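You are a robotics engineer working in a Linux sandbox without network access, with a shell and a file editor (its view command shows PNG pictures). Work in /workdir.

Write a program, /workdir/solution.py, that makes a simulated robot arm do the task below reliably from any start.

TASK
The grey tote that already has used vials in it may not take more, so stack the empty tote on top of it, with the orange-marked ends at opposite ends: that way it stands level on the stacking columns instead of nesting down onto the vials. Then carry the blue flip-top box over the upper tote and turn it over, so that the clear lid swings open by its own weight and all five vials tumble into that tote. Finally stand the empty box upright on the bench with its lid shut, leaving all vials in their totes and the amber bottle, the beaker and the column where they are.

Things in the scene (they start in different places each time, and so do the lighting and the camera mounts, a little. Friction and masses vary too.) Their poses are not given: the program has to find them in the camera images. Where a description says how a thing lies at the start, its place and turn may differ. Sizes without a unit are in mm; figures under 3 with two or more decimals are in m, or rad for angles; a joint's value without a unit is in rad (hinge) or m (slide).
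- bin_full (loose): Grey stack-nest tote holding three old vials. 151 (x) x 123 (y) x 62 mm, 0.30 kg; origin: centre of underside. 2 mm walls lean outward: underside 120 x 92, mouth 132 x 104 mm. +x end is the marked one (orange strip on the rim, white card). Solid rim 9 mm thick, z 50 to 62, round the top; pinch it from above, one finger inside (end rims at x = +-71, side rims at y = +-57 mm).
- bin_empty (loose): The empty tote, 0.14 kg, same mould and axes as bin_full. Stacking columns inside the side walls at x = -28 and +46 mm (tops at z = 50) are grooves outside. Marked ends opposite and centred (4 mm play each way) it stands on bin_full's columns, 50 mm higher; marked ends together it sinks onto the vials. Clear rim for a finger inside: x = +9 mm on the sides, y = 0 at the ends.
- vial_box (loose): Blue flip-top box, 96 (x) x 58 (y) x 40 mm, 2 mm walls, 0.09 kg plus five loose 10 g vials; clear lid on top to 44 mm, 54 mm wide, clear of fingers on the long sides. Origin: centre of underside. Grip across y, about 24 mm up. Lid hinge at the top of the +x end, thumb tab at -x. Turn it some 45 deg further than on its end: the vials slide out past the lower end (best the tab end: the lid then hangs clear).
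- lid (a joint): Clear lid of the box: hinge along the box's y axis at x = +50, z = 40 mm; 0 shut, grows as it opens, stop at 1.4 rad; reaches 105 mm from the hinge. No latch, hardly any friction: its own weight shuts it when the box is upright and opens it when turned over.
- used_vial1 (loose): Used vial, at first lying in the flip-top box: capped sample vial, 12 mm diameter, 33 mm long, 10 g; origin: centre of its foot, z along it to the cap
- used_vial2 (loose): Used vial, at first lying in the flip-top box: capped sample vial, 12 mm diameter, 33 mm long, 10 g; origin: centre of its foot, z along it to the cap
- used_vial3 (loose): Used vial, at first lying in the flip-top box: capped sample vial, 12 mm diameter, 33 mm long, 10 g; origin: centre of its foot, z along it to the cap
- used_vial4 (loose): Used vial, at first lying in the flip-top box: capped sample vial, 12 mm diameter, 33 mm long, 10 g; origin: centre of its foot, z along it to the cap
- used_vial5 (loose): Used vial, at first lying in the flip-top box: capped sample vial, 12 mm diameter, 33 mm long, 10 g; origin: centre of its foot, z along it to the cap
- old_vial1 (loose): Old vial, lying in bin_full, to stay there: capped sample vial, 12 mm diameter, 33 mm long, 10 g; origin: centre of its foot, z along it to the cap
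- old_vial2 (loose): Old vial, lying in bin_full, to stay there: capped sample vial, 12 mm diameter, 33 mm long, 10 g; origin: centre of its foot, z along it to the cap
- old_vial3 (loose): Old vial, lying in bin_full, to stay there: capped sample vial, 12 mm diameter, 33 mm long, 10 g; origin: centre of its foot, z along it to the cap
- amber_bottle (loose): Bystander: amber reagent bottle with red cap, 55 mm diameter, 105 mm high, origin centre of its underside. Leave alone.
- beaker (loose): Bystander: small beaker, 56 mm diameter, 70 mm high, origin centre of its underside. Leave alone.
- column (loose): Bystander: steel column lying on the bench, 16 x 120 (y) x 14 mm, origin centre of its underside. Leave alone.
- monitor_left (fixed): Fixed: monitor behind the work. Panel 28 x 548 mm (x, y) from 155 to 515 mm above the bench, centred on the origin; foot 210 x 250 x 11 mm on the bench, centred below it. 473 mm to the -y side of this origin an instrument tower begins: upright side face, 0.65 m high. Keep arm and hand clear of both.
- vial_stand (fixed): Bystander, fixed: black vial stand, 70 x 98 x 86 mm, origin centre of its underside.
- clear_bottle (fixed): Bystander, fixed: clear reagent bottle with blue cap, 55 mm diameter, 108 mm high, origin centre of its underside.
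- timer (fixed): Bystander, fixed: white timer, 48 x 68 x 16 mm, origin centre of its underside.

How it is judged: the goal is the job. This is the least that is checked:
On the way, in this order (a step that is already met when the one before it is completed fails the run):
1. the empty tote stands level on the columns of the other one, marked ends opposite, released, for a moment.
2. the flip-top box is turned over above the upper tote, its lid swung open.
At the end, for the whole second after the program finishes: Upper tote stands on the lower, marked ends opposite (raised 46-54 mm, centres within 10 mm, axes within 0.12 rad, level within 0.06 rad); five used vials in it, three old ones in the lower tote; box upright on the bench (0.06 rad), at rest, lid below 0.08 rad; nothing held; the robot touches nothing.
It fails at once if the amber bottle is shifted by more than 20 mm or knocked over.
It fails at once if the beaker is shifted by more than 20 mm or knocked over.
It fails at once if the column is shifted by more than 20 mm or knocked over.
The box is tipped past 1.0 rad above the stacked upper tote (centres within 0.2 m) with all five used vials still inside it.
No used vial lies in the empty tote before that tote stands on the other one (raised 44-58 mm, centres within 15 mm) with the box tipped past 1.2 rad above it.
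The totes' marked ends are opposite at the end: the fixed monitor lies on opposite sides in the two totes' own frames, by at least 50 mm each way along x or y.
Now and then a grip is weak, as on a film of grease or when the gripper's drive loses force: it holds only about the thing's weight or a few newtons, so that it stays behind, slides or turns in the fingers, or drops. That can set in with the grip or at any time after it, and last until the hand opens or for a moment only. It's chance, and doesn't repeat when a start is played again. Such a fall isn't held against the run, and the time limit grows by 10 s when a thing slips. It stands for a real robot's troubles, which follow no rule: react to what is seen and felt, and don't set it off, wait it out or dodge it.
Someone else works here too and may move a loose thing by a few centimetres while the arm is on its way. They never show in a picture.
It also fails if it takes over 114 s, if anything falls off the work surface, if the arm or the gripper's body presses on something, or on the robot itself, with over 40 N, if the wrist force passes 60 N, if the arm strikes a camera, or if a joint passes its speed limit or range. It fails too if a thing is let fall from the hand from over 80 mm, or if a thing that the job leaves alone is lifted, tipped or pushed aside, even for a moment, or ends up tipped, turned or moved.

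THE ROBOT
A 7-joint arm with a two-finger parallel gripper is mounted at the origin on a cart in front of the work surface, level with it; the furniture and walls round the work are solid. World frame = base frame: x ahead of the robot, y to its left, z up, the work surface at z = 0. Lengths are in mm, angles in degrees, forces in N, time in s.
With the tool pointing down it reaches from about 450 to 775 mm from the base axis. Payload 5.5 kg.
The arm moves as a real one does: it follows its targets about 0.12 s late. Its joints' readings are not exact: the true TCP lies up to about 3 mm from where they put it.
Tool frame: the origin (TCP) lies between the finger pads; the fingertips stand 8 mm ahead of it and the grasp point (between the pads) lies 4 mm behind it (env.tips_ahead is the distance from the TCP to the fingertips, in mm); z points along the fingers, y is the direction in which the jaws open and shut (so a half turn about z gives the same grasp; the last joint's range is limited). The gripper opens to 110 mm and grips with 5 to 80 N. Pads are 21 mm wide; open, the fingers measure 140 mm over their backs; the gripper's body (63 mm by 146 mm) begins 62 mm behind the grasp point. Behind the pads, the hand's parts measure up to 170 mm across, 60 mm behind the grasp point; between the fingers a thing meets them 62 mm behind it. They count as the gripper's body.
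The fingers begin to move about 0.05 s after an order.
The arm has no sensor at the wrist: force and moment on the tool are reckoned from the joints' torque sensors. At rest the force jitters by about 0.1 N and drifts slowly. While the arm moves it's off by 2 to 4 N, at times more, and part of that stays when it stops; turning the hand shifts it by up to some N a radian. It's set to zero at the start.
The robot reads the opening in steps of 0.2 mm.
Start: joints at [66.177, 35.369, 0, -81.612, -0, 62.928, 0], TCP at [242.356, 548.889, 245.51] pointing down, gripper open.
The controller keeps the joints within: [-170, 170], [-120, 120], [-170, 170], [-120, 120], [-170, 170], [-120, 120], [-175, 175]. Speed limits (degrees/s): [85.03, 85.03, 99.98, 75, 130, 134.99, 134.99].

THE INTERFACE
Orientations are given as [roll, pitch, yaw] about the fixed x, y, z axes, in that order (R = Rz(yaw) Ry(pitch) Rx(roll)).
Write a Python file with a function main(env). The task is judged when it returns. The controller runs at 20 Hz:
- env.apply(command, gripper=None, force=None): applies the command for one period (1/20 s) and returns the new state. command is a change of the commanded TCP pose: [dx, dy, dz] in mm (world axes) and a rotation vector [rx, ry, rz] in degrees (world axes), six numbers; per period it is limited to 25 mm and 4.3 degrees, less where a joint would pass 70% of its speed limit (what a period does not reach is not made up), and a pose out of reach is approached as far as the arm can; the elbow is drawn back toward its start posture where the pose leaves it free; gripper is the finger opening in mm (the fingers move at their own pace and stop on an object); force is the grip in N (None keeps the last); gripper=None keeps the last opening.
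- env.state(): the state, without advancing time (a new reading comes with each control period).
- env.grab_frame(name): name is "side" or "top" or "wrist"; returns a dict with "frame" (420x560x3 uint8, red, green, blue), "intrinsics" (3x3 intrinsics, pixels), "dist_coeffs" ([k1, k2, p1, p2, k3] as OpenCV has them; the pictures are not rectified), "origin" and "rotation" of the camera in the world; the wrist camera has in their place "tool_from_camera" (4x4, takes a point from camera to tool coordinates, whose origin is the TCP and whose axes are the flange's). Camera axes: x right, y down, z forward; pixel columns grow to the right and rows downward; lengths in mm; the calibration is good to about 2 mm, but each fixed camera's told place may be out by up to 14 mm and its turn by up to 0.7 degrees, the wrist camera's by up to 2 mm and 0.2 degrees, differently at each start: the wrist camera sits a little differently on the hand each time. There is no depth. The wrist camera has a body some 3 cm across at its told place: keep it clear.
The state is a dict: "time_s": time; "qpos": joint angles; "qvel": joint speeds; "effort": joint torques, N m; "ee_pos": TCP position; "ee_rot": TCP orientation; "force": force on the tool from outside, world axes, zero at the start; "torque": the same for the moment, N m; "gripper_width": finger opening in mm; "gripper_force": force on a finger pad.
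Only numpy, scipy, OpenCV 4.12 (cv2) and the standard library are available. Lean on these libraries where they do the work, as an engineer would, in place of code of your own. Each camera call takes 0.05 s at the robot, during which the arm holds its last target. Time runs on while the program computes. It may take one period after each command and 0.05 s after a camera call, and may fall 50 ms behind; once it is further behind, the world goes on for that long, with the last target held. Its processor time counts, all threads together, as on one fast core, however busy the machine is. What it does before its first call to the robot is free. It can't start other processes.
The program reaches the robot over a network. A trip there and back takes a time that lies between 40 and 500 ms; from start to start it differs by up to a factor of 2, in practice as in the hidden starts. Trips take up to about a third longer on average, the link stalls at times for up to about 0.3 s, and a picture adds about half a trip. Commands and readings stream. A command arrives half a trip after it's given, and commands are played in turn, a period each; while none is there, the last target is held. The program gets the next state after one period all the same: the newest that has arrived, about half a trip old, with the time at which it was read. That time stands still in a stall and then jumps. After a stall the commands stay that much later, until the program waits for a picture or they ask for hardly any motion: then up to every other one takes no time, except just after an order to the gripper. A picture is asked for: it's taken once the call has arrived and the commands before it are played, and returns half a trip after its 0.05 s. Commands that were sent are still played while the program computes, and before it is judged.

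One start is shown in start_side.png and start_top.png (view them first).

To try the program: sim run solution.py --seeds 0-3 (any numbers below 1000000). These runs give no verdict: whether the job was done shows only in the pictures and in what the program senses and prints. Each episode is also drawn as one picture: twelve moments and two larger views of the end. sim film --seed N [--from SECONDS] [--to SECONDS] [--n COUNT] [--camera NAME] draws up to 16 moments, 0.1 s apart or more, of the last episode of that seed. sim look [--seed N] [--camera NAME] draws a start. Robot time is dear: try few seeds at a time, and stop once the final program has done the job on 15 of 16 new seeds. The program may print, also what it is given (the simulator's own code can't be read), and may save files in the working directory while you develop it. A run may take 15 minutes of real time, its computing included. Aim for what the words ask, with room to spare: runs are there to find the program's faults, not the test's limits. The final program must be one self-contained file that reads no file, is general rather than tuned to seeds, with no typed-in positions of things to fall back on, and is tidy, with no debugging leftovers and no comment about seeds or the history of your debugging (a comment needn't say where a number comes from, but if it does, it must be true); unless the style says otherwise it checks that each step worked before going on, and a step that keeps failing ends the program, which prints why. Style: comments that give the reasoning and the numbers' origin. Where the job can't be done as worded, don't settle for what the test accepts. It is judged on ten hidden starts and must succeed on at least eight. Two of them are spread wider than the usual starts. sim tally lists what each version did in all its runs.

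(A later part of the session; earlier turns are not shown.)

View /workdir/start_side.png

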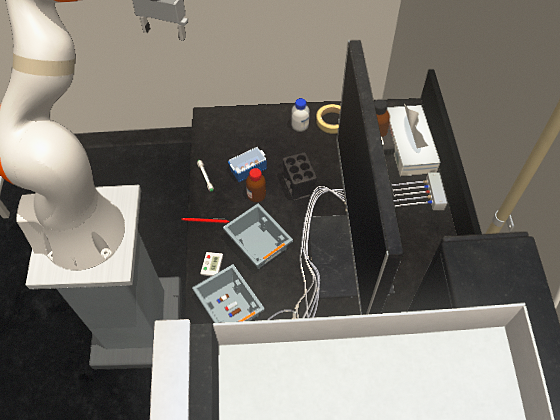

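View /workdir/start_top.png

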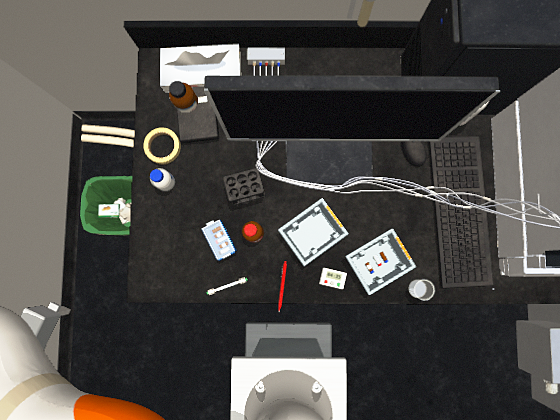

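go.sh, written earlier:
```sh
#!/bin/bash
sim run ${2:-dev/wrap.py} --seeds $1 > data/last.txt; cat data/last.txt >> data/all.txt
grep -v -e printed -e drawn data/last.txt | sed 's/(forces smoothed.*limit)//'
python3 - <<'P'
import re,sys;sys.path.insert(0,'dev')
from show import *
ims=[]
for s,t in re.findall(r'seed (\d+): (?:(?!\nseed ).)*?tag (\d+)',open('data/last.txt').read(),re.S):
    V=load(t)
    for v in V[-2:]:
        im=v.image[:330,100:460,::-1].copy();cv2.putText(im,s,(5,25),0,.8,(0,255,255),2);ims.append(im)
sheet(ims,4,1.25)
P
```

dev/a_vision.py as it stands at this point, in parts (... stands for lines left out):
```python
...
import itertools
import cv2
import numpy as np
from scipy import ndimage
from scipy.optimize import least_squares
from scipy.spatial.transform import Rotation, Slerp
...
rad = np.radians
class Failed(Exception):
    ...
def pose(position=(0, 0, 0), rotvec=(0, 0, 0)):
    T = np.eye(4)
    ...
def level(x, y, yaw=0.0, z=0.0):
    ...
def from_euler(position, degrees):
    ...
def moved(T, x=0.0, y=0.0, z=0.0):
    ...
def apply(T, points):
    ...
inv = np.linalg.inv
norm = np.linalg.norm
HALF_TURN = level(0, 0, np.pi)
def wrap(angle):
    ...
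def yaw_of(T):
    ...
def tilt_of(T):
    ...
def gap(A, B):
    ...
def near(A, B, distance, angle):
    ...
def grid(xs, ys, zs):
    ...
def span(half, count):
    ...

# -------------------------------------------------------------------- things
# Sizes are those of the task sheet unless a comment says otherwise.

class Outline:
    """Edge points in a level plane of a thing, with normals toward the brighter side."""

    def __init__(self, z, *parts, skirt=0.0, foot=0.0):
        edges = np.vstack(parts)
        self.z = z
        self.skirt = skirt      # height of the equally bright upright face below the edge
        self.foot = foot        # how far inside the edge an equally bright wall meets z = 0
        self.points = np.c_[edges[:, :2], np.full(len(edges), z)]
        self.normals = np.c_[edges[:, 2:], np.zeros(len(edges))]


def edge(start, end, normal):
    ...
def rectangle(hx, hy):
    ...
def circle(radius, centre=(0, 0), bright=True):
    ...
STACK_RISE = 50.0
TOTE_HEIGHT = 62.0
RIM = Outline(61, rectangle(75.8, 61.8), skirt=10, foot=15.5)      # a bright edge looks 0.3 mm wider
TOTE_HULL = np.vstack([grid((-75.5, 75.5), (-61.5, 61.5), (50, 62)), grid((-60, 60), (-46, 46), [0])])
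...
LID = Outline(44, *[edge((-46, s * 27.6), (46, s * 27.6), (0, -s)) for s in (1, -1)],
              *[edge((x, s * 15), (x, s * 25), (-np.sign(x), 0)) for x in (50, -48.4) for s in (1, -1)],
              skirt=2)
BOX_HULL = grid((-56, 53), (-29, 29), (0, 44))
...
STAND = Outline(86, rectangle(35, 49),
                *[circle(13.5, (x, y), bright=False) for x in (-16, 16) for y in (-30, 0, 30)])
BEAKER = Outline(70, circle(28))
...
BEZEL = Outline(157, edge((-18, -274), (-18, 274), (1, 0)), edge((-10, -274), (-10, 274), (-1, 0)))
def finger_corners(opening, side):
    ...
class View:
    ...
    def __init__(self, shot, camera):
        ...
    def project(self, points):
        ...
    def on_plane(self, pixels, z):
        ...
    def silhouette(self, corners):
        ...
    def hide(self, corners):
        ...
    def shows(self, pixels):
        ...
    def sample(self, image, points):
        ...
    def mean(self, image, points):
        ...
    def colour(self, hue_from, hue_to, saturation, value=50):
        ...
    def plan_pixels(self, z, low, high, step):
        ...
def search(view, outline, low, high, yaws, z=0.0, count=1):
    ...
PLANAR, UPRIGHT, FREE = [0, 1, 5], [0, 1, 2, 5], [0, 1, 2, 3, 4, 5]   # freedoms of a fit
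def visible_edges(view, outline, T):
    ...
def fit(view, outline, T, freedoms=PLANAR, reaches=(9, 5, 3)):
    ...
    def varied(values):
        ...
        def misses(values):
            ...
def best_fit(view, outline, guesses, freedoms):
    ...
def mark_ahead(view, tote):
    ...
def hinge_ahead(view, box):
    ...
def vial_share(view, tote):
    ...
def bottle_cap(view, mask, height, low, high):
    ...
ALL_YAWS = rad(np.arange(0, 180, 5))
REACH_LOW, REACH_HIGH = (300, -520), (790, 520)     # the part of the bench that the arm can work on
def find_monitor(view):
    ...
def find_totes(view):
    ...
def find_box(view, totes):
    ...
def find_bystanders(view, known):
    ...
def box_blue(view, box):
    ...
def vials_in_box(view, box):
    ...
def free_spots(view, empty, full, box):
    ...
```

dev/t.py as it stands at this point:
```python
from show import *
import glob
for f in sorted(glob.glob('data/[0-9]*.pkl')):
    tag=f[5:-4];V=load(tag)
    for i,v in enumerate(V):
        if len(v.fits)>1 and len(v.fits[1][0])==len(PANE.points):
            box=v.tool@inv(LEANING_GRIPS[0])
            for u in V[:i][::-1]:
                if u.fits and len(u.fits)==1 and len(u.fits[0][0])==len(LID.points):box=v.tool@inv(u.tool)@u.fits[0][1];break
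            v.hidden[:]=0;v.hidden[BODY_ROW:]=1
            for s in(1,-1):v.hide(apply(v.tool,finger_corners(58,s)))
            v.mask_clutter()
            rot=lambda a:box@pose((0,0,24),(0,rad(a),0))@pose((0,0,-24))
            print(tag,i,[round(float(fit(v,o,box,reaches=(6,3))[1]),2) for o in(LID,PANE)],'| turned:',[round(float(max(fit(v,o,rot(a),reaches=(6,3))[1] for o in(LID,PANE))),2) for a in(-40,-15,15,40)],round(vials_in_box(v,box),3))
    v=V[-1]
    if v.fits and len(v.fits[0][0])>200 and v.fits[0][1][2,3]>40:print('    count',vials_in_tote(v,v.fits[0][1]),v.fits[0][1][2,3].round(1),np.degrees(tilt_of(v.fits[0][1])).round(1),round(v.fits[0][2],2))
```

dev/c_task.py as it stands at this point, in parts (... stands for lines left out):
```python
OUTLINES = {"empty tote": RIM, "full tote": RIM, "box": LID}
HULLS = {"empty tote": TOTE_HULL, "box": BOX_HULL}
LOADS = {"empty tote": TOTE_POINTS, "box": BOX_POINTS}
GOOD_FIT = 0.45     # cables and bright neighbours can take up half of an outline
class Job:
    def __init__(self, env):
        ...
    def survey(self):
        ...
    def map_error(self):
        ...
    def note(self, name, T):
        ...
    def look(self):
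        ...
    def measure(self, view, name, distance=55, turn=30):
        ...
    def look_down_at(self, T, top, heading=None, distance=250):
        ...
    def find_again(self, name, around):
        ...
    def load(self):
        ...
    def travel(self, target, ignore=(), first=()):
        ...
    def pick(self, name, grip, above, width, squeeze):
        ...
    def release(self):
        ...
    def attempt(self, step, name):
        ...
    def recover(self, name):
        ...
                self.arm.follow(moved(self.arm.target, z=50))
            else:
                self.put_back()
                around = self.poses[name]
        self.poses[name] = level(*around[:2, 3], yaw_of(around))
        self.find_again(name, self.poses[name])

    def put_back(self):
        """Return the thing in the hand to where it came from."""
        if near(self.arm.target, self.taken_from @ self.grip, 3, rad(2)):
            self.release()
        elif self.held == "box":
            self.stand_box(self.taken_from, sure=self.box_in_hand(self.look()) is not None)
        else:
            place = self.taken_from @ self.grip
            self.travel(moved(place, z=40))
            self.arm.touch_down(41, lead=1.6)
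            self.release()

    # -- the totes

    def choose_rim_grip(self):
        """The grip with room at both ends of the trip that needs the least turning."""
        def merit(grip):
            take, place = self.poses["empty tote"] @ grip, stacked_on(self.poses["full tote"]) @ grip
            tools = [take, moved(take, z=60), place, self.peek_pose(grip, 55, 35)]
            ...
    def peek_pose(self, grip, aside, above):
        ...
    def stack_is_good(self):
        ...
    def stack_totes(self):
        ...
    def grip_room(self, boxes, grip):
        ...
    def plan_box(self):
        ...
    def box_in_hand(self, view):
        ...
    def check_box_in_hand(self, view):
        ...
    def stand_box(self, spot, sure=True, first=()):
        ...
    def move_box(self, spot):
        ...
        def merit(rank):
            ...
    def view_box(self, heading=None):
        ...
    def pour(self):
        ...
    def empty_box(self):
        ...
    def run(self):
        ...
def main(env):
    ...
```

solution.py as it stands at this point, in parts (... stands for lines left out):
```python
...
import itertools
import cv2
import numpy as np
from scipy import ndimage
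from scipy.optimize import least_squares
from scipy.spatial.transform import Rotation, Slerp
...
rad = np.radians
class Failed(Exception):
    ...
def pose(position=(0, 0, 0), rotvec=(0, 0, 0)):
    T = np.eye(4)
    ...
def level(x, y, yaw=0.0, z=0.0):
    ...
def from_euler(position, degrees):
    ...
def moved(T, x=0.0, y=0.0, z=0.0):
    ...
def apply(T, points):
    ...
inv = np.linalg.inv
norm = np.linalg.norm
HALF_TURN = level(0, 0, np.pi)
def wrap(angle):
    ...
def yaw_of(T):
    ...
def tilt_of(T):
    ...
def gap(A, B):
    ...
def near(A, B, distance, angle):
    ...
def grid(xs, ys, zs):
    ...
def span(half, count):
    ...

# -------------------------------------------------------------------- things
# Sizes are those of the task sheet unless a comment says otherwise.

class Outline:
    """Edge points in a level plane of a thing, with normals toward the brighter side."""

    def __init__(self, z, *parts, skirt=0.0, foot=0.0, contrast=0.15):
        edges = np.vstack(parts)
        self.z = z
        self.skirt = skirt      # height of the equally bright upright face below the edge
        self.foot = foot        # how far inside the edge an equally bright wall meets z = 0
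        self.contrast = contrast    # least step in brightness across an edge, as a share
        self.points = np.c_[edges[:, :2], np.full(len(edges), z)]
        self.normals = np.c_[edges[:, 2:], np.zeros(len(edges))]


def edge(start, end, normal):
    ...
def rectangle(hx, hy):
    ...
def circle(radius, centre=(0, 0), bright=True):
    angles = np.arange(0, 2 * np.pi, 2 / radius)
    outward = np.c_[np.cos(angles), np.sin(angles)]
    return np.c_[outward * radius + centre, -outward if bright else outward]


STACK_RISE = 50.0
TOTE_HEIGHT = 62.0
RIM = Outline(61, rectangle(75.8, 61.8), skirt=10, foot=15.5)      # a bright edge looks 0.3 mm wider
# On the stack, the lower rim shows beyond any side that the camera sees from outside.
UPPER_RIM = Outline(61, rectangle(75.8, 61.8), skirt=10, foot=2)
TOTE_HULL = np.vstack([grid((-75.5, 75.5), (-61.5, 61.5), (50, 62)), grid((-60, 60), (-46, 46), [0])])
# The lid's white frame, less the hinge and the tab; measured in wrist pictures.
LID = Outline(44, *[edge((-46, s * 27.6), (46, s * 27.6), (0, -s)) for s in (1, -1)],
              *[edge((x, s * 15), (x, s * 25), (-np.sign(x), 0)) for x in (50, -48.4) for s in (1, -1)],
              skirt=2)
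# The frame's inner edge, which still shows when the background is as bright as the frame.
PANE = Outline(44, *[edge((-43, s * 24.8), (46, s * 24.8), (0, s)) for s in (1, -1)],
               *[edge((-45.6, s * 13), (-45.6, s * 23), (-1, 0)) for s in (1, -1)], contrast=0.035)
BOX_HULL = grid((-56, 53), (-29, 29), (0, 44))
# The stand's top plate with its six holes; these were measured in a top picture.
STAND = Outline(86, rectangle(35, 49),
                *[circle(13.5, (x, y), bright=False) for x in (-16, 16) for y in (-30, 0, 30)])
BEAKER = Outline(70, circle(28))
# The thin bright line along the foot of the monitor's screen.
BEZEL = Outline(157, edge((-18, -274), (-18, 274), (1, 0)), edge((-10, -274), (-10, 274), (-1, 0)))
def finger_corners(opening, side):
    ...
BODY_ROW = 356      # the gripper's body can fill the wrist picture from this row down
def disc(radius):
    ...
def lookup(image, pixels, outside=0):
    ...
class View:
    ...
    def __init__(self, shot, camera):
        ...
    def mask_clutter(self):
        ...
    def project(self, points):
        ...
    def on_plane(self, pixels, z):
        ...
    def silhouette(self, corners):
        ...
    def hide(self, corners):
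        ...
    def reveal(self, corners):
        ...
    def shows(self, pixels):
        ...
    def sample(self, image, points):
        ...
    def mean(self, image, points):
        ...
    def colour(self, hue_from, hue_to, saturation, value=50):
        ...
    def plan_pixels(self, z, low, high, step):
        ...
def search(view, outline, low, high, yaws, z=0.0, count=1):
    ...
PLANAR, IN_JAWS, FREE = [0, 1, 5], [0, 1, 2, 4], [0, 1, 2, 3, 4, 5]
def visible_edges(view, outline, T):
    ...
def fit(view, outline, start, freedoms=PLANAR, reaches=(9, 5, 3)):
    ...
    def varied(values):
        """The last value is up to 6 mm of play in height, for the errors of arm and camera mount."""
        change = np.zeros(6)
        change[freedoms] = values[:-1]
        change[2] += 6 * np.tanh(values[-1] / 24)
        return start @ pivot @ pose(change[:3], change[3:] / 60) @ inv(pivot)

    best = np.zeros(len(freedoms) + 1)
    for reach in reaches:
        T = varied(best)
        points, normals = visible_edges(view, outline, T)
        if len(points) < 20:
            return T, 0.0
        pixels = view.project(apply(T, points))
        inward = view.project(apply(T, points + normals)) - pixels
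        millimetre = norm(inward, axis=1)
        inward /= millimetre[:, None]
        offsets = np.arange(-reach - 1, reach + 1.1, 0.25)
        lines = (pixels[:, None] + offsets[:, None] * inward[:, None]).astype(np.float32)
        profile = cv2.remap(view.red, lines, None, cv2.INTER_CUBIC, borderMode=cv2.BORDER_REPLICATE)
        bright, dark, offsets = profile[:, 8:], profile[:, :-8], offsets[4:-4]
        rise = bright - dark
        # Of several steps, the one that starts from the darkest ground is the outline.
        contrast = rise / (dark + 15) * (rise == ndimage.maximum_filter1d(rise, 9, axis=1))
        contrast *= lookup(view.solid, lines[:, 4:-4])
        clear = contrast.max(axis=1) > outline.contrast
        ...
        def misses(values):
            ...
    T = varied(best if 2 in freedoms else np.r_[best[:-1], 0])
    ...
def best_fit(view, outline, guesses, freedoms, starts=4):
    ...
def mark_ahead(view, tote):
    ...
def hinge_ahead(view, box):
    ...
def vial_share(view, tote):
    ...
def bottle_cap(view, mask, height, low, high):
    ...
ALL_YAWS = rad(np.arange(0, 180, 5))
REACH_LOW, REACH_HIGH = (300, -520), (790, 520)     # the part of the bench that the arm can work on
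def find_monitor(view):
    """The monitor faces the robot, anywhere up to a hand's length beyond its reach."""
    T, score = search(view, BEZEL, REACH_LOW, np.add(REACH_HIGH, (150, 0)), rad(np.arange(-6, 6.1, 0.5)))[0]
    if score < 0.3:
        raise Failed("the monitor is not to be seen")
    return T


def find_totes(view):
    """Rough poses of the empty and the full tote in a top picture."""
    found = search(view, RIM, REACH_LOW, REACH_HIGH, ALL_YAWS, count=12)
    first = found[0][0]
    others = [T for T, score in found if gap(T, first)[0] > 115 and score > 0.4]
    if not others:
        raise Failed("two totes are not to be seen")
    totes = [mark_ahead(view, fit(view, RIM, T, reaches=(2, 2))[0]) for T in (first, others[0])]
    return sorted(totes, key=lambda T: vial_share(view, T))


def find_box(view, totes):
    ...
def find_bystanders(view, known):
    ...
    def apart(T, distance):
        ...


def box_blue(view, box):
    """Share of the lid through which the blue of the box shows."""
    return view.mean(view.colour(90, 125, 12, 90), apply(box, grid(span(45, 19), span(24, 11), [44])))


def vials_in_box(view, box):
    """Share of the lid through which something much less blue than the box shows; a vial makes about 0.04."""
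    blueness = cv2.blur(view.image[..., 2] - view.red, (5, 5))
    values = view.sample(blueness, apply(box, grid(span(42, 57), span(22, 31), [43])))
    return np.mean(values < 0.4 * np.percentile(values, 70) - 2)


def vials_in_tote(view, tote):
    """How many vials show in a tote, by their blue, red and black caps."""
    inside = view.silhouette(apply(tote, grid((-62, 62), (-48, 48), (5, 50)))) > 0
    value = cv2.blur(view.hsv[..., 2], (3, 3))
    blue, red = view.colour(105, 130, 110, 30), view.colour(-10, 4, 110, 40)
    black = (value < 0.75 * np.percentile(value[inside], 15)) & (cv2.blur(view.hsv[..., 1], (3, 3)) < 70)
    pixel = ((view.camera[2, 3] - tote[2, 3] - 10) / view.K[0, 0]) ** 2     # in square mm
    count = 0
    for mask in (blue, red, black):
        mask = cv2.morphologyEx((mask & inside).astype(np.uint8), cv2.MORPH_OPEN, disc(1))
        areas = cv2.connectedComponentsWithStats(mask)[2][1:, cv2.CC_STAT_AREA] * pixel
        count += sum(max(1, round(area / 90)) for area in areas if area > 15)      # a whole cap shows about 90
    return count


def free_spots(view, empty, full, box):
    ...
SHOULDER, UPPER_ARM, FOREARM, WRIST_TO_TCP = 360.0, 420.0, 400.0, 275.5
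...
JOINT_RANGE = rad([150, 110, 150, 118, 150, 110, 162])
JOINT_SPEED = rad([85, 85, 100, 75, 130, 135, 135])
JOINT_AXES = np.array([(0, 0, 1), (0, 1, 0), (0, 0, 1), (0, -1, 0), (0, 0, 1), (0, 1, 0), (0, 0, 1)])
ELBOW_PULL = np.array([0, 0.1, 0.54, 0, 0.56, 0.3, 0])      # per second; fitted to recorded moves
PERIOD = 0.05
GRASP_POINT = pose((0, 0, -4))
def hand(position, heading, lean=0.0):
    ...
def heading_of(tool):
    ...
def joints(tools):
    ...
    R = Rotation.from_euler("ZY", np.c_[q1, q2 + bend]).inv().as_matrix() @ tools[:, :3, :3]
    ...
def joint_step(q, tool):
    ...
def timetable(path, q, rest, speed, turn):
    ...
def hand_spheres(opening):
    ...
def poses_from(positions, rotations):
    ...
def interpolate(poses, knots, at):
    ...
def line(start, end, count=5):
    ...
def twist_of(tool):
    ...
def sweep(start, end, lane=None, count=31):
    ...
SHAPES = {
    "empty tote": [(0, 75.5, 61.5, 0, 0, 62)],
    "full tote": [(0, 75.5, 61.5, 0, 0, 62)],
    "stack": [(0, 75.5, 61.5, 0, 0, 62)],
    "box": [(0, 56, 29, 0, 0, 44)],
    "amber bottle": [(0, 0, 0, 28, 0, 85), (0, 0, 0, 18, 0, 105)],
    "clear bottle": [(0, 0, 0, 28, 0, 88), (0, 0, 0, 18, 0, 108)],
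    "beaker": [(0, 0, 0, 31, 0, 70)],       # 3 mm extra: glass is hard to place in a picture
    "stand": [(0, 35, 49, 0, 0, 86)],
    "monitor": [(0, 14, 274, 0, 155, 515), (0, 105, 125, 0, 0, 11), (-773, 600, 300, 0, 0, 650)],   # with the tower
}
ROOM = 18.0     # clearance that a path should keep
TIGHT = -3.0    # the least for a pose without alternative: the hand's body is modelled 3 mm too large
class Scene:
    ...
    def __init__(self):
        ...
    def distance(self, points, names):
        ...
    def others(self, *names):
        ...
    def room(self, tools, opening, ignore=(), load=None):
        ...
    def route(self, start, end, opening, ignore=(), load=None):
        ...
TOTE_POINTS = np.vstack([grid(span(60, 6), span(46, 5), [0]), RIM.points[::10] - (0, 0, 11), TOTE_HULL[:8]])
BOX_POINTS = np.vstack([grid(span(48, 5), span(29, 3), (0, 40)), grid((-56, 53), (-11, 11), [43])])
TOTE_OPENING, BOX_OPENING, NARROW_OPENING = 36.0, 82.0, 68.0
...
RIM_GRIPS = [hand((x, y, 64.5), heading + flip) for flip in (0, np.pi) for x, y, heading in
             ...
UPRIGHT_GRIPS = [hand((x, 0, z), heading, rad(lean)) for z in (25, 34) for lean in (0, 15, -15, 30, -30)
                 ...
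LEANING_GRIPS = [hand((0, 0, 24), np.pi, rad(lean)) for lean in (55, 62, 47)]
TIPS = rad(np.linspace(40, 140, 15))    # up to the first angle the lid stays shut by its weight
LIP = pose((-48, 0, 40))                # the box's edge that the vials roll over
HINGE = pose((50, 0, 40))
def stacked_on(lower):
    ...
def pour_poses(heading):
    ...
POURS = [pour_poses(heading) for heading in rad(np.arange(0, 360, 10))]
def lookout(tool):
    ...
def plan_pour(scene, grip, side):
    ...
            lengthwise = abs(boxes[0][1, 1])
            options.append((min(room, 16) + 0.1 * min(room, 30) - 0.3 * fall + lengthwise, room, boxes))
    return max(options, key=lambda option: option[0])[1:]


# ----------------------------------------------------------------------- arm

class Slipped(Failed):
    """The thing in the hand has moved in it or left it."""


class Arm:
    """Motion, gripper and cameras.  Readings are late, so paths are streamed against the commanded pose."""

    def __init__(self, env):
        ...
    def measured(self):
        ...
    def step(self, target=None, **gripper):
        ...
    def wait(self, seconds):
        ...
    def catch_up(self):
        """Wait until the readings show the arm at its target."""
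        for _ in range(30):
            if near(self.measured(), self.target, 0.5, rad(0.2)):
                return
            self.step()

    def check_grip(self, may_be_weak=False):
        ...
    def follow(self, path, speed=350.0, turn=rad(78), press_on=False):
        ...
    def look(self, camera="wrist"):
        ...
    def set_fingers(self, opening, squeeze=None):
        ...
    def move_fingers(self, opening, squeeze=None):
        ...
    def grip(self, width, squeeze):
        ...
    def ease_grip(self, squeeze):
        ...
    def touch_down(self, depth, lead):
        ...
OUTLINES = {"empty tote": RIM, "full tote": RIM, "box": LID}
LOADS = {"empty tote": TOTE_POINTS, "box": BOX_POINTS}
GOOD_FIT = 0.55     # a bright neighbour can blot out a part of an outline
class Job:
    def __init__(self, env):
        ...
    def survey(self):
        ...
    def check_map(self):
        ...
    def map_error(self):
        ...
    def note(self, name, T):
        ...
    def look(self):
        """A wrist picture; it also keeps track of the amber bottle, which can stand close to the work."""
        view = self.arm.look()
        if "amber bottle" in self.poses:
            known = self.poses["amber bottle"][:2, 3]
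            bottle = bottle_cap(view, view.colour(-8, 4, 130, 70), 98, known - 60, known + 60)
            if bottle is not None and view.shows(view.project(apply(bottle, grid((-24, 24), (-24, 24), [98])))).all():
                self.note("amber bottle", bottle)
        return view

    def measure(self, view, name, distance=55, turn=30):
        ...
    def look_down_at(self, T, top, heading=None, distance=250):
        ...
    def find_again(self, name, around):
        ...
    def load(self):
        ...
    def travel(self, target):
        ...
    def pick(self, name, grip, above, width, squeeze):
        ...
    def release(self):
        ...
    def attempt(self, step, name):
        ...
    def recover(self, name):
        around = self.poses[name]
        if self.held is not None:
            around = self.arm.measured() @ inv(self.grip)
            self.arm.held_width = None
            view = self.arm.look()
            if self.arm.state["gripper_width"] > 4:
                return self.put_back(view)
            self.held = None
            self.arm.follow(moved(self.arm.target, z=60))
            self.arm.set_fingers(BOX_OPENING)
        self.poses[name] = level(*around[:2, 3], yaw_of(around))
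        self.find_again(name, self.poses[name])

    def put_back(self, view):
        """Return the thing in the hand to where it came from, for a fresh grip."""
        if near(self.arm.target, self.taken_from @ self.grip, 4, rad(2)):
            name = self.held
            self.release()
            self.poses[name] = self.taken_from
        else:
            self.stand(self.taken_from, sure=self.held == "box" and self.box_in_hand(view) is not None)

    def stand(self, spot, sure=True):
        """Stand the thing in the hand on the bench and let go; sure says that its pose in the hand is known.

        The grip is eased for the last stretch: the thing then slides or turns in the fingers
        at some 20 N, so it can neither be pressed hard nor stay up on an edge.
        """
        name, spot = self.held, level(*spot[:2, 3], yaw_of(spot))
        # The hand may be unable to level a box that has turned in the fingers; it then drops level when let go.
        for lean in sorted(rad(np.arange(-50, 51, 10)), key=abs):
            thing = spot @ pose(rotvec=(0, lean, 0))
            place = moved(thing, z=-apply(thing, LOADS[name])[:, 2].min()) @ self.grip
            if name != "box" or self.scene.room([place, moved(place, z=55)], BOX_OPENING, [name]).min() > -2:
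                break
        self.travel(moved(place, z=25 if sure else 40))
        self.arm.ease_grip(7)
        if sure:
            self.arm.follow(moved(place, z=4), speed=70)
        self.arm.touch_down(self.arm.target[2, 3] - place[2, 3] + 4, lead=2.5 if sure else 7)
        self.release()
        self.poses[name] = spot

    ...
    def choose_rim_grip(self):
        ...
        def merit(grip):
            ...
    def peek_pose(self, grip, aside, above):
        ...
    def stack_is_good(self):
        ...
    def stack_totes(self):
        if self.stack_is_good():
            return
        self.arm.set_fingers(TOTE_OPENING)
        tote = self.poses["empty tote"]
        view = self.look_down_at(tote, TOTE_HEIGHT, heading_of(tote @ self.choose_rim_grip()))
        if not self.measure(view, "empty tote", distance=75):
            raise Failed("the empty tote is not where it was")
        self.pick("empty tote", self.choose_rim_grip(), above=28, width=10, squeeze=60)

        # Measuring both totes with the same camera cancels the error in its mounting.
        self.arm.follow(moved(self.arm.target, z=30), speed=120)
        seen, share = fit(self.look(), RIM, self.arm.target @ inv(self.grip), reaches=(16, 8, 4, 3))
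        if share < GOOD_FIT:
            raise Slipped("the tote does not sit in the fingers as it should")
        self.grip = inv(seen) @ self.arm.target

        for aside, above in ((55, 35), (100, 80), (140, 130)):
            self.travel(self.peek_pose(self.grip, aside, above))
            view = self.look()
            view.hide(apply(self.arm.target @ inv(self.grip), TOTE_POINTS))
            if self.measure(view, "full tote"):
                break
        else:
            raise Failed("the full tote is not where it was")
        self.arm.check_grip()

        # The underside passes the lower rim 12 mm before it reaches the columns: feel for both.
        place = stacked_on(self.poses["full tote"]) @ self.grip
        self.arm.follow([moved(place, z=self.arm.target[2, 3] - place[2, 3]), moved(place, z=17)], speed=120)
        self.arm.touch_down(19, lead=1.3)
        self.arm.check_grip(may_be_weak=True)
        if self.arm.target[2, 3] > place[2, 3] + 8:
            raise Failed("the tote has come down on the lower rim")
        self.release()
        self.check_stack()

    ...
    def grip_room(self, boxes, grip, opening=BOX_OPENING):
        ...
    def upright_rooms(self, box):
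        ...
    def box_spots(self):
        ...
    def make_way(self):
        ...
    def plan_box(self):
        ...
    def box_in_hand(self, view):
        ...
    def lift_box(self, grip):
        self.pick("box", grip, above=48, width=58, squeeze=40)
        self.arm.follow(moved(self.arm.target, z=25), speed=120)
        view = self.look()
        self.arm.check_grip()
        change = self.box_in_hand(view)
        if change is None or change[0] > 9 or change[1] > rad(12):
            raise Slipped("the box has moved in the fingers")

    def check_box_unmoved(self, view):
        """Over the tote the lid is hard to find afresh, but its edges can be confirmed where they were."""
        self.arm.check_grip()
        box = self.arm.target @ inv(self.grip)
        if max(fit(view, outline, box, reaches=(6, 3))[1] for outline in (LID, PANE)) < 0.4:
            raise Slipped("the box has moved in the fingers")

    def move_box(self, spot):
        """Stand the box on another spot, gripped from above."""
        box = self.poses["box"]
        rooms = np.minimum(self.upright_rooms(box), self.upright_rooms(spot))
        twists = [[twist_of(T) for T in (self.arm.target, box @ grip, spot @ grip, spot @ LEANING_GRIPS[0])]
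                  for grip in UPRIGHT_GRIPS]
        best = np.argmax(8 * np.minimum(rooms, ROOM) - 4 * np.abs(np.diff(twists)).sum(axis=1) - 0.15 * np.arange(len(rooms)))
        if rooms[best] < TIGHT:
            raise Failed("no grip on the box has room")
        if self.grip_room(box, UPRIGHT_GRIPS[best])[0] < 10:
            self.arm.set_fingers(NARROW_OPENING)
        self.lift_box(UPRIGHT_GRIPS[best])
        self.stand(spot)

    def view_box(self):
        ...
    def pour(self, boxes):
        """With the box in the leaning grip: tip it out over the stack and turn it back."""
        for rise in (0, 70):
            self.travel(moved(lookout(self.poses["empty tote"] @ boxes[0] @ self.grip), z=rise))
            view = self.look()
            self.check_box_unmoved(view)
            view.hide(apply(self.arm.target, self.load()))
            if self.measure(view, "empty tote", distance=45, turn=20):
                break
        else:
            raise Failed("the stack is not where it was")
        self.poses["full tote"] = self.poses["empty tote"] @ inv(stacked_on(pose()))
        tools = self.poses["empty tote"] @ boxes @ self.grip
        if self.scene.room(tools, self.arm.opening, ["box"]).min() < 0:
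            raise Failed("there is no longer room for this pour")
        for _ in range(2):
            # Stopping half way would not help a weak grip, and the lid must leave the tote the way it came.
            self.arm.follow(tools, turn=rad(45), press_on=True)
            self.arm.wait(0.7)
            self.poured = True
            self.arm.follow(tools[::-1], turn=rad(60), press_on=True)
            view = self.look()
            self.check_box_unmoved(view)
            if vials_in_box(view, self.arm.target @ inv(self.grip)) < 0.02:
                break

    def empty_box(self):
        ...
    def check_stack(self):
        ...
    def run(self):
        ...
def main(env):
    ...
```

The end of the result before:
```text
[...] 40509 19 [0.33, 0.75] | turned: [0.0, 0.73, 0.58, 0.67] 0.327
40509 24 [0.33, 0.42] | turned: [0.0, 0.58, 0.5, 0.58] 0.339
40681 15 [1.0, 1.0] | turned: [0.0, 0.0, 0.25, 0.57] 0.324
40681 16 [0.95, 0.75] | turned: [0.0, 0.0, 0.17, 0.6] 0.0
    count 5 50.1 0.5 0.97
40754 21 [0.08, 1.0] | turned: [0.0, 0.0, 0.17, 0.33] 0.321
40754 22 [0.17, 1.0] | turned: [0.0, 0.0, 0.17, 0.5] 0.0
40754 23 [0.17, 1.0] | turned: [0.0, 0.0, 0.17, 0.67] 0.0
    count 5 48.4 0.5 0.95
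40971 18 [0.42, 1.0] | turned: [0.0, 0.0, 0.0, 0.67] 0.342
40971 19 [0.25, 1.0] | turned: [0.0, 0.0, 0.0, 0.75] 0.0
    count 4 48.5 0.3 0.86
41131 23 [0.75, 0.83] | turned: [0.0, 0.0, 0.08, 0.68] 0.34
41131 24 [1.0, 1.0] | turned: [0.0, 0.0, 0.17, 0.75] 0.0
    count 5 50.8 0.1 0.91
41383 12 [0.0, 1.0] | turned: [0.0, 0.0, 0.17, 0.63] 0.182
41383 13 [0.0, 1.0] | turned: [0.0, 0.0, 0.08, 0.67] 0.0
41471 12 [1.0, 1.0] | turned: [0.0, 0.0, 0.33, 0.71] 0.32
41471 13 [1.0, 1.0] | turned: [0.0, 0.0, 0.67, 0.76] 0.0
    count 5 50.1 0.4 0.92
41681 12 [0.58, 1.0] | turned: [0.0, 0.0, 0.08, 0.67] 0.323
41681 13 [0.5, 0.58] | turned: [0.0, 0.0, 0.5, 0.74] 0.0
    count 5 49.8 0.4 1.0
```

```bash
cd /workdir; python3 - <<'E'
exec(open('dev/ed.py').read())
R("skirt=0.0, foot=0.0, contrast=0.15):","skirt=0.0, foot=0.0):")
R("        self.contrast = contrast    # least step in brightness across an edge, as a share\n","")
R("outline.contrast","0.15")
B("# The frame's inner edge","BOX_HULL =","")
R("value < 0.75 * np.percentile(value[inside], 15)","value < 0.72 * np.percentile(value[inside], 10)")
R('''def vials_in_box(''','''def frame_share(view, box):
    """Share of the lid's frame (of its sides or its tab end, whichever is worse) that shows at a given
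    pose: paler than the blue just within it.  Unlike the outline, this needs no dark background."""
    rgb = cv2.blur(view.image.astype(np.float32), (3, 3))
    paleness = rgb[..., 0] / (rgb[..., 2] + 10)
    shares = []
    for parts in ([edge((-42, s * 26.2), (10, s * 26.2), (0, -s)) for s in (1, -1)], [edge((-47, -20), (-47, 20), (1, 0))]):
        frame = Outline(44, *parts)
        on, within = (np.array([view.project(apply(box, frame.points + d * frame.normals)) for d in depths])
                      for depths in ((-1, 0, 1), (5, 7)))
        paler = lookup(paleness, on).max(axis=0) > lookup(paleness, within).max(axis=0) + 0.02
        brighter = lookup(rgb[..., 0], on).max(axis=0) > 1.04 * lookup(rgb[..., 0], within).max(axis=0)
        shares.append(np.mean(paler & brighter))
    return min(shares)


def vials_in_box(''')
B('''        """Over the tote the lid''','''            raise Slipped("the box has moved in the fingers")''','''        self.arm.check_grip()
        if frame_share(view, self.arm.target @ inv(self.grip)) < 0.35:
''')
W()
s=open('dev/t.py').read()
s=s.replace("[round(float(fit(v,o,box,reaches=(6,3))[1]),2) for o in(LID,PANE)]","round(frame_share(v,box),2)").replace("max(fit(v,o,rot(a),reaches=(6,3))[1] for o in(LID,PANE))","frame_share(v,rot(a))").replace("len(PANE.points)","102").replace("(-40,-15,15,40)","(-40,-15,-3,-1,1,3,15,40)").replace("print('    count'","0 and print('    count'")
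open('dev/t.py','w').write(s)
E
python3 dev/t.py
```

```text
38317 9 1.0 | turned: [0.0, 0.0, 1.0, 1.0, 1.0, 0.14, 0.0, 0.52] 0.324
38317 10 1.0 | turned: [0.0, 0.0, 1.0, 1.0, 1.0, 1.0, 0.94, 0.56] 0.0
38447 12 1.0 | turned: [0.0, 0.0, 1.0, 1.0, 1.0, 0.0, 0.0, 0.57] 0.339
38447 13 0.98 | turned: [0.0, 0.0, 1.0, 1.0, 1.0, 0.1, 0.0, 0.57] 0.0
38447 14 0.98 | turned: [0.0, 0.0, 1.0, 1.0, 1.0, 0.14, 0.0, 0.57] 0.0
38753 12 1.0 | turned: [0.0, 0.0, 1.0, 1.0, 0.9, 0.1, 0.0, 0.57] 0.329
38753 13 1.0 | turned: [0.0, 0.0, 1.0, 1.0, 1.0, 0.19, 0.0, 0.57] 0.0
38872 12 0.94 | turned: [0.0, 0.0, 0.96, 0.94, 0.94, 0.57, 0.0, 0.65] 0.208
38872 13 1.0 | turned: [0.0, 0.0, 1.0, 1.0, 1.0, 0.52, 0.0, 0.63] 0.0
39021 12 0.91 | turned: [0.0, 0.0, 0.93, 0.91, 0.91, 0.93, 0.0, 0.43] 0.353
39021 13 1.0 | turned: [0.0, 0.0, 1.0, 1.0, 1.0, 1.0, 0.24, 0.52] 0.0
39557 12 1.0 | turned: [0.0, 0.0, 1.0, 1.0, 1.0, 0.0, 0.0, 0.61] 0.333
39557 13 1.0 | turned: [0.0, 0.0, 1.0, 1.0, 0.98, 0.33, 0.0, 0.63] 0.0
39699 19 0.05 | turned: [0.0, 0.0, 1.0, 0.43, 0.0, 0.0, 0.0, 0.52] 0.323
39699 20 0.05 | turned: [0.0, 0.0, 1.0, 0.57, 0.0, 0.0, 0.14, 0.38] 0.0
40070 12 1.0 | turned: [0.0, 0.0, 1.0, 1.0, 1.0, 0.67, 0.0, 0.52] 0.316
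40070 13 1.0 | turned: [0.0, 0.0, 1.0, 1.0, 1.0, 0.71, 0.14, 0.69] 0.0
40302 17 0.0 | turned: [0.0, 0.0, 0.0, 0.0, 0.0, 0.0, 0.0, 0.0] 0.315
40302 18 0.0 | turned: [0.0, 0.0, 0.0, 0.0, 0.0, 0.0, 0.0, 0.0] 0.0
40371 12 1.0 | turned: [0.0, 0.0, 1.0, 1.0, 1.0, 1.0, 0.0, 0.56] 0.34
40371 13 1.0 | turned: [0.0, 0.0, 1.0, 1.0, 1.0, 0.62, 0.0, 0.56] 0.0
40509 9 0.62 | turned: [0.0, 0.0, 1.0, 0.98, 0.38, 0.05, 0.0, 0.54] 0.327
40509 14 0.67 | turned: [0.0, 0.0, 1.0, 1.0, 0.38, 0.14, 0.0, 0.54] 0.329
40509 19 0.67 | turned: [0.0, 0.0, 1.0, 1.0, 0.38, 0.0, 0.0, 0.54] 0.327
40509 24 0.71 | turned: [0.0, 0.0, 0.83, 0.83, 0.38, 0.19, 0.0, 0.46] 0.339
40681 15 1.0 | turned: [0.0, 0.0, 1.0, 1.0, 1.0, 1.0, 0.0, 0.59] 0.324
40681 16 1.0 | turned: [0.0, 0.0, 1.0, 1.0, 0.98, 0.67, 0.0, 0.54] 0.0
40754 21 1.0 | turned: [0.0, 0.0, 1.0, 1.0, 1.0, 0.52, 0.0, 0.52] 0.321
40754 22 1.0 | turned: [0.0, 0.0, 1.0, 1.0, 1.0, 0.62, 0.0, 0.54] 0.0
40754 23 1.0 | turned: [0.0, 0.0, 1.0, 1.0, 1.0, 0.67, 0.0, 0.54] 0.0
40971 18 1.0 | turned: [0.0, 0.0, 1.0, 1.0, 1.0, 0.67, 0.0, 0.54] 0.342
40971 19 1.0 | turned: [0.0, 0.0, 1.0, 1.0, 1.0, 0.86, 0.0, 0.59] 0.0
41131 23 0.91 | turned: [0.0, 0.0, 0.91, 0.91, 0.91, 0.91, 0.0, 0.44] 0.34
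41131 24 1.0 | turned: [0.0, 0.0, 1.0, 1.0, 1.0, 0.95, 0.0, 0.61] 0.0
41383 12 0.94 | turned: [0.0, 0.0, 0.93, 0.93, 0.93, 0.14, 0.0, 0.61] 0.182
41383 13 1.0 | turned: [0.0, 0.0, 1.0, 1.0, 1.0, 0.14, 0.0, 0.69] 0.0
41471 12 1.0 | turned: [0.0, 0.0, 1.0, 1.0, 1.0, 1.0, 0.43, 0.54] 0.32
41471 13 1.0 | turned: [0.0, 0.0, 1.0, 1.0, 1.0, 1.0, 0.43, 0.54] 0.0
41681 12 1.0 | turned: [0.0, 0.0, 1.0, 1.0, 1.0, 0.76, 0.0, 0.63] 0.323
41681 13 1.0 | turned: [0.0, 0.0, 1.0, 1.0, 0.9, 0.81, 0.0, 0.57] 0.0
```

```bash
cd /workdir; python3 - <<'E'
exec(open('dev/ed.py').read())
B("def frame_share","def vials_in_box",'''def frame_share(view, box):
    """Share of the lid's frame (of its sides or its tab end, whichever is worse) that shows within a few mm
    of a pose: brighter and paler than the blue inside it.  Unlike the outline, this needs no dark background."""
    red, _, blue = np.moveaxis(cv2.blur(view.image.astype(np.float32), (3, 3)), -1, 0)
    paleness = red / (blue + 10)

    def share(frame, offset):
        on, inside = (view.project(apply(box, frame.points + (offset + depth) * frame.normals)) for depth in (0, 6))
        return np.mean((lookup(paleness, on) > lookup(paleness, inside) + 0.02)
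                       & (lookup(blue, on) >= lookup(blue, inside)))

    sides = Outline(44, *[edge((-42, s * 26), (10, s * 26), (0, -s)) for s in (1, -1)])
    end = Outline(44, edge((-47, -22), (-47, 22), (1, 0)))
    return min(max(share(sides, offset) for offset in span(2, 9)), max(share(end, offset) for offset in span(7, 15)))


''')
R("inv(self.grip)) < 0.35","inv(self.grip)) < 0.45")
W()
E
python3 dev/t.py | awk 'NR%2'; grep -A8 'look 16' data/40302.log
```

```text
38317 9 1.0 | turned: [0.0, 0.74, 1.0, 1.0, 1.0, 0.98, 0.63, 0.3] 0.324
38447 12 1.0 | turned: [0.0, 0.72, 1.0, 1.0, 1.0, 0.96, 0.63, 0.3] 0.339
38447 14 1.0 | turned: [0.0, 0.69, 1.0, 1.0, 1.0, 0.98, 0.65, 0.3] 0.0
38753 13 1.0 | turned: [0.0, 0.83, 1.0, 1.0, 1.0, 0.98, 0.76, 0.35] 0.0
38872 13 1.0 | turned: [0.0, 0.7, 1.0, 1.0, 1.0, 0.98, 0.69, 0.43] 0.0
39021 13 1.0 | turned: [0.0, 0.26, 1.0, 1.0, 1.0, 1.0, 0.67, 0.3] 0.0
39557 13 0.91 | turned: [0.0, 0.7, 0.96, 0.91, 0.91, 0.96, 0.65, 0.41] 0.0
39699 20 0.96 | turned: [0.0, 0.81, 1.0, 0.98, 0.96, 0.96, 0.69, 0.39] 0.0
40070 13 1.0 | turned: [0.0, 0.72, 1.0, 1.0, 1.0, 0.98, 0.78, 0.54] 0.0
40302 18 0.0 | turned: [0.0, 0.0, 0.0, 0.0, 0.0, 0.0, 0.0, 0.0] 0.0
40371 13 1.0 | turned: [0.0, 0.76, 1.0, 1.0, 1.0, 0.98, 0.63, 0.3] 0.0
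40509 14 0.98 | turned: [0.0, 0.8, 1.0, 1.0, 0.96, 0.96, 0.67, 0.3] 0.329
40509 24 0.85 | turned: [0.0, 0.72, 0.89, 0.87, 0.85, 0.81, 0.54, 0.28] 0.339
40681 16 1.0 | turned: [0.0, 0.65, 1.0, 1.0, 0.98, 0.98, 0.65, 0.3] 0.0
40754 22 1.0 | turned: [0.0, 0.76, 1.0, 1.0, 1.0, 0.96, 0.63, 0.39] 0.0
40971 18 1.0 | turned: [0.0, 0.72, 1.0, 1.0, 1.0, 1.0, 0.7, 0.33] 0.342
41131 23 1.0 | turned: [0.0, 0.81, 1.0, 1.0, 0.98, 0.96, 0.63, 0.3] 0.34
41383 12 1.0 | turned: [0.0, 0.74, 1.0, 1.0, 1.0, 0.96, 0.65, 0.57] 0.182
41471 12 1.0 | turned: [0.0, 0.8, 1.0, 1.0, 1.0, 1.0, 0.7, 0.31] 0.32
41681 12 1.0 | turned: [0.0, 0.81, 1.0, 1.0, 1.0, 0.98, 0.65, 0.37] 0.323
  48.4 look 16 [ -23.   68.   21.  -80.   22.   73. -143.] [-1.4  0.1 -1.8] 57.838 40.0
  48.4    fit (489.2 83.6 25.0 y-59.5 t0.0) 0.500
  48.5    fit (488.7 86.3 22.6 y-59.9 t3.1) 1.000
  48.5    fit (488.6 86.5 22.4 y-59.9 t2.8) 1.000
  48.5    fit (488.6 86.5 22.4 y-59.9 t2.9) 1.000
  48.5    fit (488.7 86.4 22.5 y-59.9 t3.0) 1.000
  48.5 box_in_hand -> 3.356 0.054 
  48.6 plan_pour -> 28.478 . 
  51.4 look 17 [ -43.   44.    2.  -82.   17.   62. -122.] [-0.  -0.7  0.5] 57.838 40.0
```

```bash
cd /workdir; python3 - <<'E'
exec(open('dev/ed.py').read())
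B("    def check_box_unmoved","    def move_box",'''    def box_unmoved(self, view):
        self.arm.check_grip()
        return frame_share(view, self.arm.target @ inv(self.grip)) > 0.6

''')
R('''        for rise in (0, 70):
''','''        for rise in (0, 70):        # a cable may hang in front of the camera
''')
R('''            self.check_box_unmoved(view)
            view.hide(apply(self.arm.target, self.load()))
            if self.measure(view, "empty tote", distance=45, turn=20):
                break
        else:
            raise Failed("the stack is not where it was")''','''            view.hide(apply(self.arm.target, self.load()))
            unmoved = self.box_unmoved(view)
            if unmoved and self.measure(view, "empty tote", distance=45, turn=20):
                break
        else:
            raise Failed("the stack is not where it was" if unmoved else "the box has moved in the fingers")''')
R('''            self.check_box_unmoved(view)
''','''            if not self.box_unmoved(view):
                raise Failed("the box has moved in the fingers while pouring")
''')
R('''            view = self.arm.look()
            if self.arm.state["gripper_width"] > 4:
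                return self.put_back(view)''','''            self.arm.wait(0.2)
            self.arm.catch_up()
            if self.arm.state["gripper_width"] > 4:
                return self.put_back()''')
B("    def put_back(","    def stand(",'''    def put_back(self):
        """Return the thing in the hand to where it came from, for a fresh grip."""
        name, place = self.held, self.taken_from @ self.grip
        if near(self.arm.target, place, 4, rad(2)):
            self.release()
            self.poses[name] = self.taken_from
            return
        change = None
        if name == "box":
            self.travel(moved(place, z=45))     # high enough for the box to hang at any angle
            change = self.box_in_hand(self.look())
        self.stand(self.taken_from, sure=change is not None and change[1] < rad(10))

''')
s=s.replace("raise Slipped(","raise Failed(")
B("class Slipped","class Arm","")
R('''        for _ in range(30):
            if near(self.measured(), self.target, 0.5, rad(0.2)):
                return
            self.step()
''','''        for _ in range(30):
            if near(self.measured(), self.target, 0.5, rad(0.2)):
                return
            self.step()
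        self.target = self.measured()
''')
W()
E
cat >> dev/wrap.py <<'E'
_step=Arm.step;INJ={};ST=dict(t=None,n=0,mx=0)
def step(s,*a,**k):
    if ST['t'] is not None and s.state['time_s']>ST['t']:
        ST['n']+=1
        if ST['n']==1:k['gripper']=s.state['gripper_width']+6;print('INJECT',s.state['time_s'])
        if ST['n']==7:k['gripper']=0;ST['t']=None
    _step(s,*a,**k)
    f=norm(s.state['force'])
    if f>22 and f>ST['mx']:ST['mx']=f;P('FORCE',s.state['force'],s.state['gripper_force'])
Arm.step=step
def hook(n):
    f=getattr(Job,n)
    def g(*a,**k):
        tag='%d'%(V[0].camera[0,3]*100)
        if tag in INJ and INJ[tag][0]==n:ST['t']=ENV[0].state()['time_s']+INJ.pop(tag)[1]
        return f(*a,**k)
    setattr(Job,n,g)
for n in('pick','stand','pour'):hook(n)
E
cat > dev/inj.py <<'E'
exec(open('dev/wrap.py').read())
INJ.update({'41383':('pick',5.3),'40371':('pick',6.8),'38872':('stand',1.2),'38447':('pour',1.6),'38317':('pour',5.6),'39021':('pour',10.0)})
E
dev/go.sh 0,1,6,5,8,23 dev/inj.py; grep FORCE data/*.log
```

View /workdir/dev/m.png

```text
seed 0: stopped at 19.21 s: the force at the wrist passed 60 N (19.21 s, 2.26 s of it while the program computed)
  peaks : {'wrist_N': 64.44, 'joint_speed': 0.4}
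    13.6 s: the grip is down to 28.9 N
    INJECT 15.925
seed 1: ran (32.69 s, 5.86 s of it while the program computed)
  peaks : {'wrist_N': 5.04, 'joint_speed': 0.42}
    INJECT 15.0583
    15.4 s: the opening went from 9.9 to 12.6 mm
    28.3 s: the empty tote is not where it was
    Giving up: the empty tote is not to be found right side up.
    tag 40371 ended at 31.2583
seed 6: ran (75.08 s, 2.95 s of it while the program computed)
  peaks : {'wrist_N': 19.18, 'joint_speed': 0.56}
    INJECT 36.6167
    46.6 s: the grip is down to 18.9 N
    The totes are stacked and the box is empty; 5 of its 5 vials show in the upper tote.
    tag 38872 ended at 73.6833
seed 5: ran (73.76 s, 4.49 s of it while the program computed)
  peaks : {'wrist_N': 26.07, 'joint_speed': 0.59}
    31.7 s: the grip is down to 13.8 N
    40.9 s: the grip is down to 7.5 N
    INJECT 59.975
    60.3 s: the grip is down to 0.0 N
    69.7 s: the box is not to be seen upright with its lid shut
    Giving up: the box is not to be found right side up.
    tag 38447 ended at 72.3667
seed 8: ran (50.9 s, 3.69 s of it while the program computed)
  peaks : {'wrist_N': 20.82, 'joint_speed': 0.57}; upsets: ['bin_empty was moved 16 mm at 7.2 s']
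    INJECT 34.8917
    35.2 s: the opening went from 57.8 to 61.5 mm
    46.8 s: the box is not to be seen upright with its lid shut
    Giving up: the box is not to be found right side up.
    tag 38317 ended at 49.525
seed 23: ran (70.47 s, 3.19 s of it while the program computed)
  peaks : {'wrist_N': 14.81, 'joint_speed': 0.55}; upsets: ['bin_empty was moved 27 mm at 3.2 s']
    42.9 s: the grip is down to 5.7 N
    INJECT 60.475
    The totes are stacked and the box is empty; 5 of its 5 vials show in the upper tote.
    tag 39021 ended at 69.075
6 run
data/38317.log:  20.4 FORCE [ 1.4 10.5 22. ] 60.72922435356304
data/38447.log:  23.3 FORCE [-0.2 -3.2 21.9] 60.60774272773415
data/38447.log:  23.4 FORCE [-1.1 -3.  26.7] 60.74459469644353
data/38872.log:  25.7 FORCE [ -5.4 -10.2  19.7] 60.29425559565425
data/38872.log:  25.8 FORCE [ -5.2 -11.   20.8] 60.404567832592875
```

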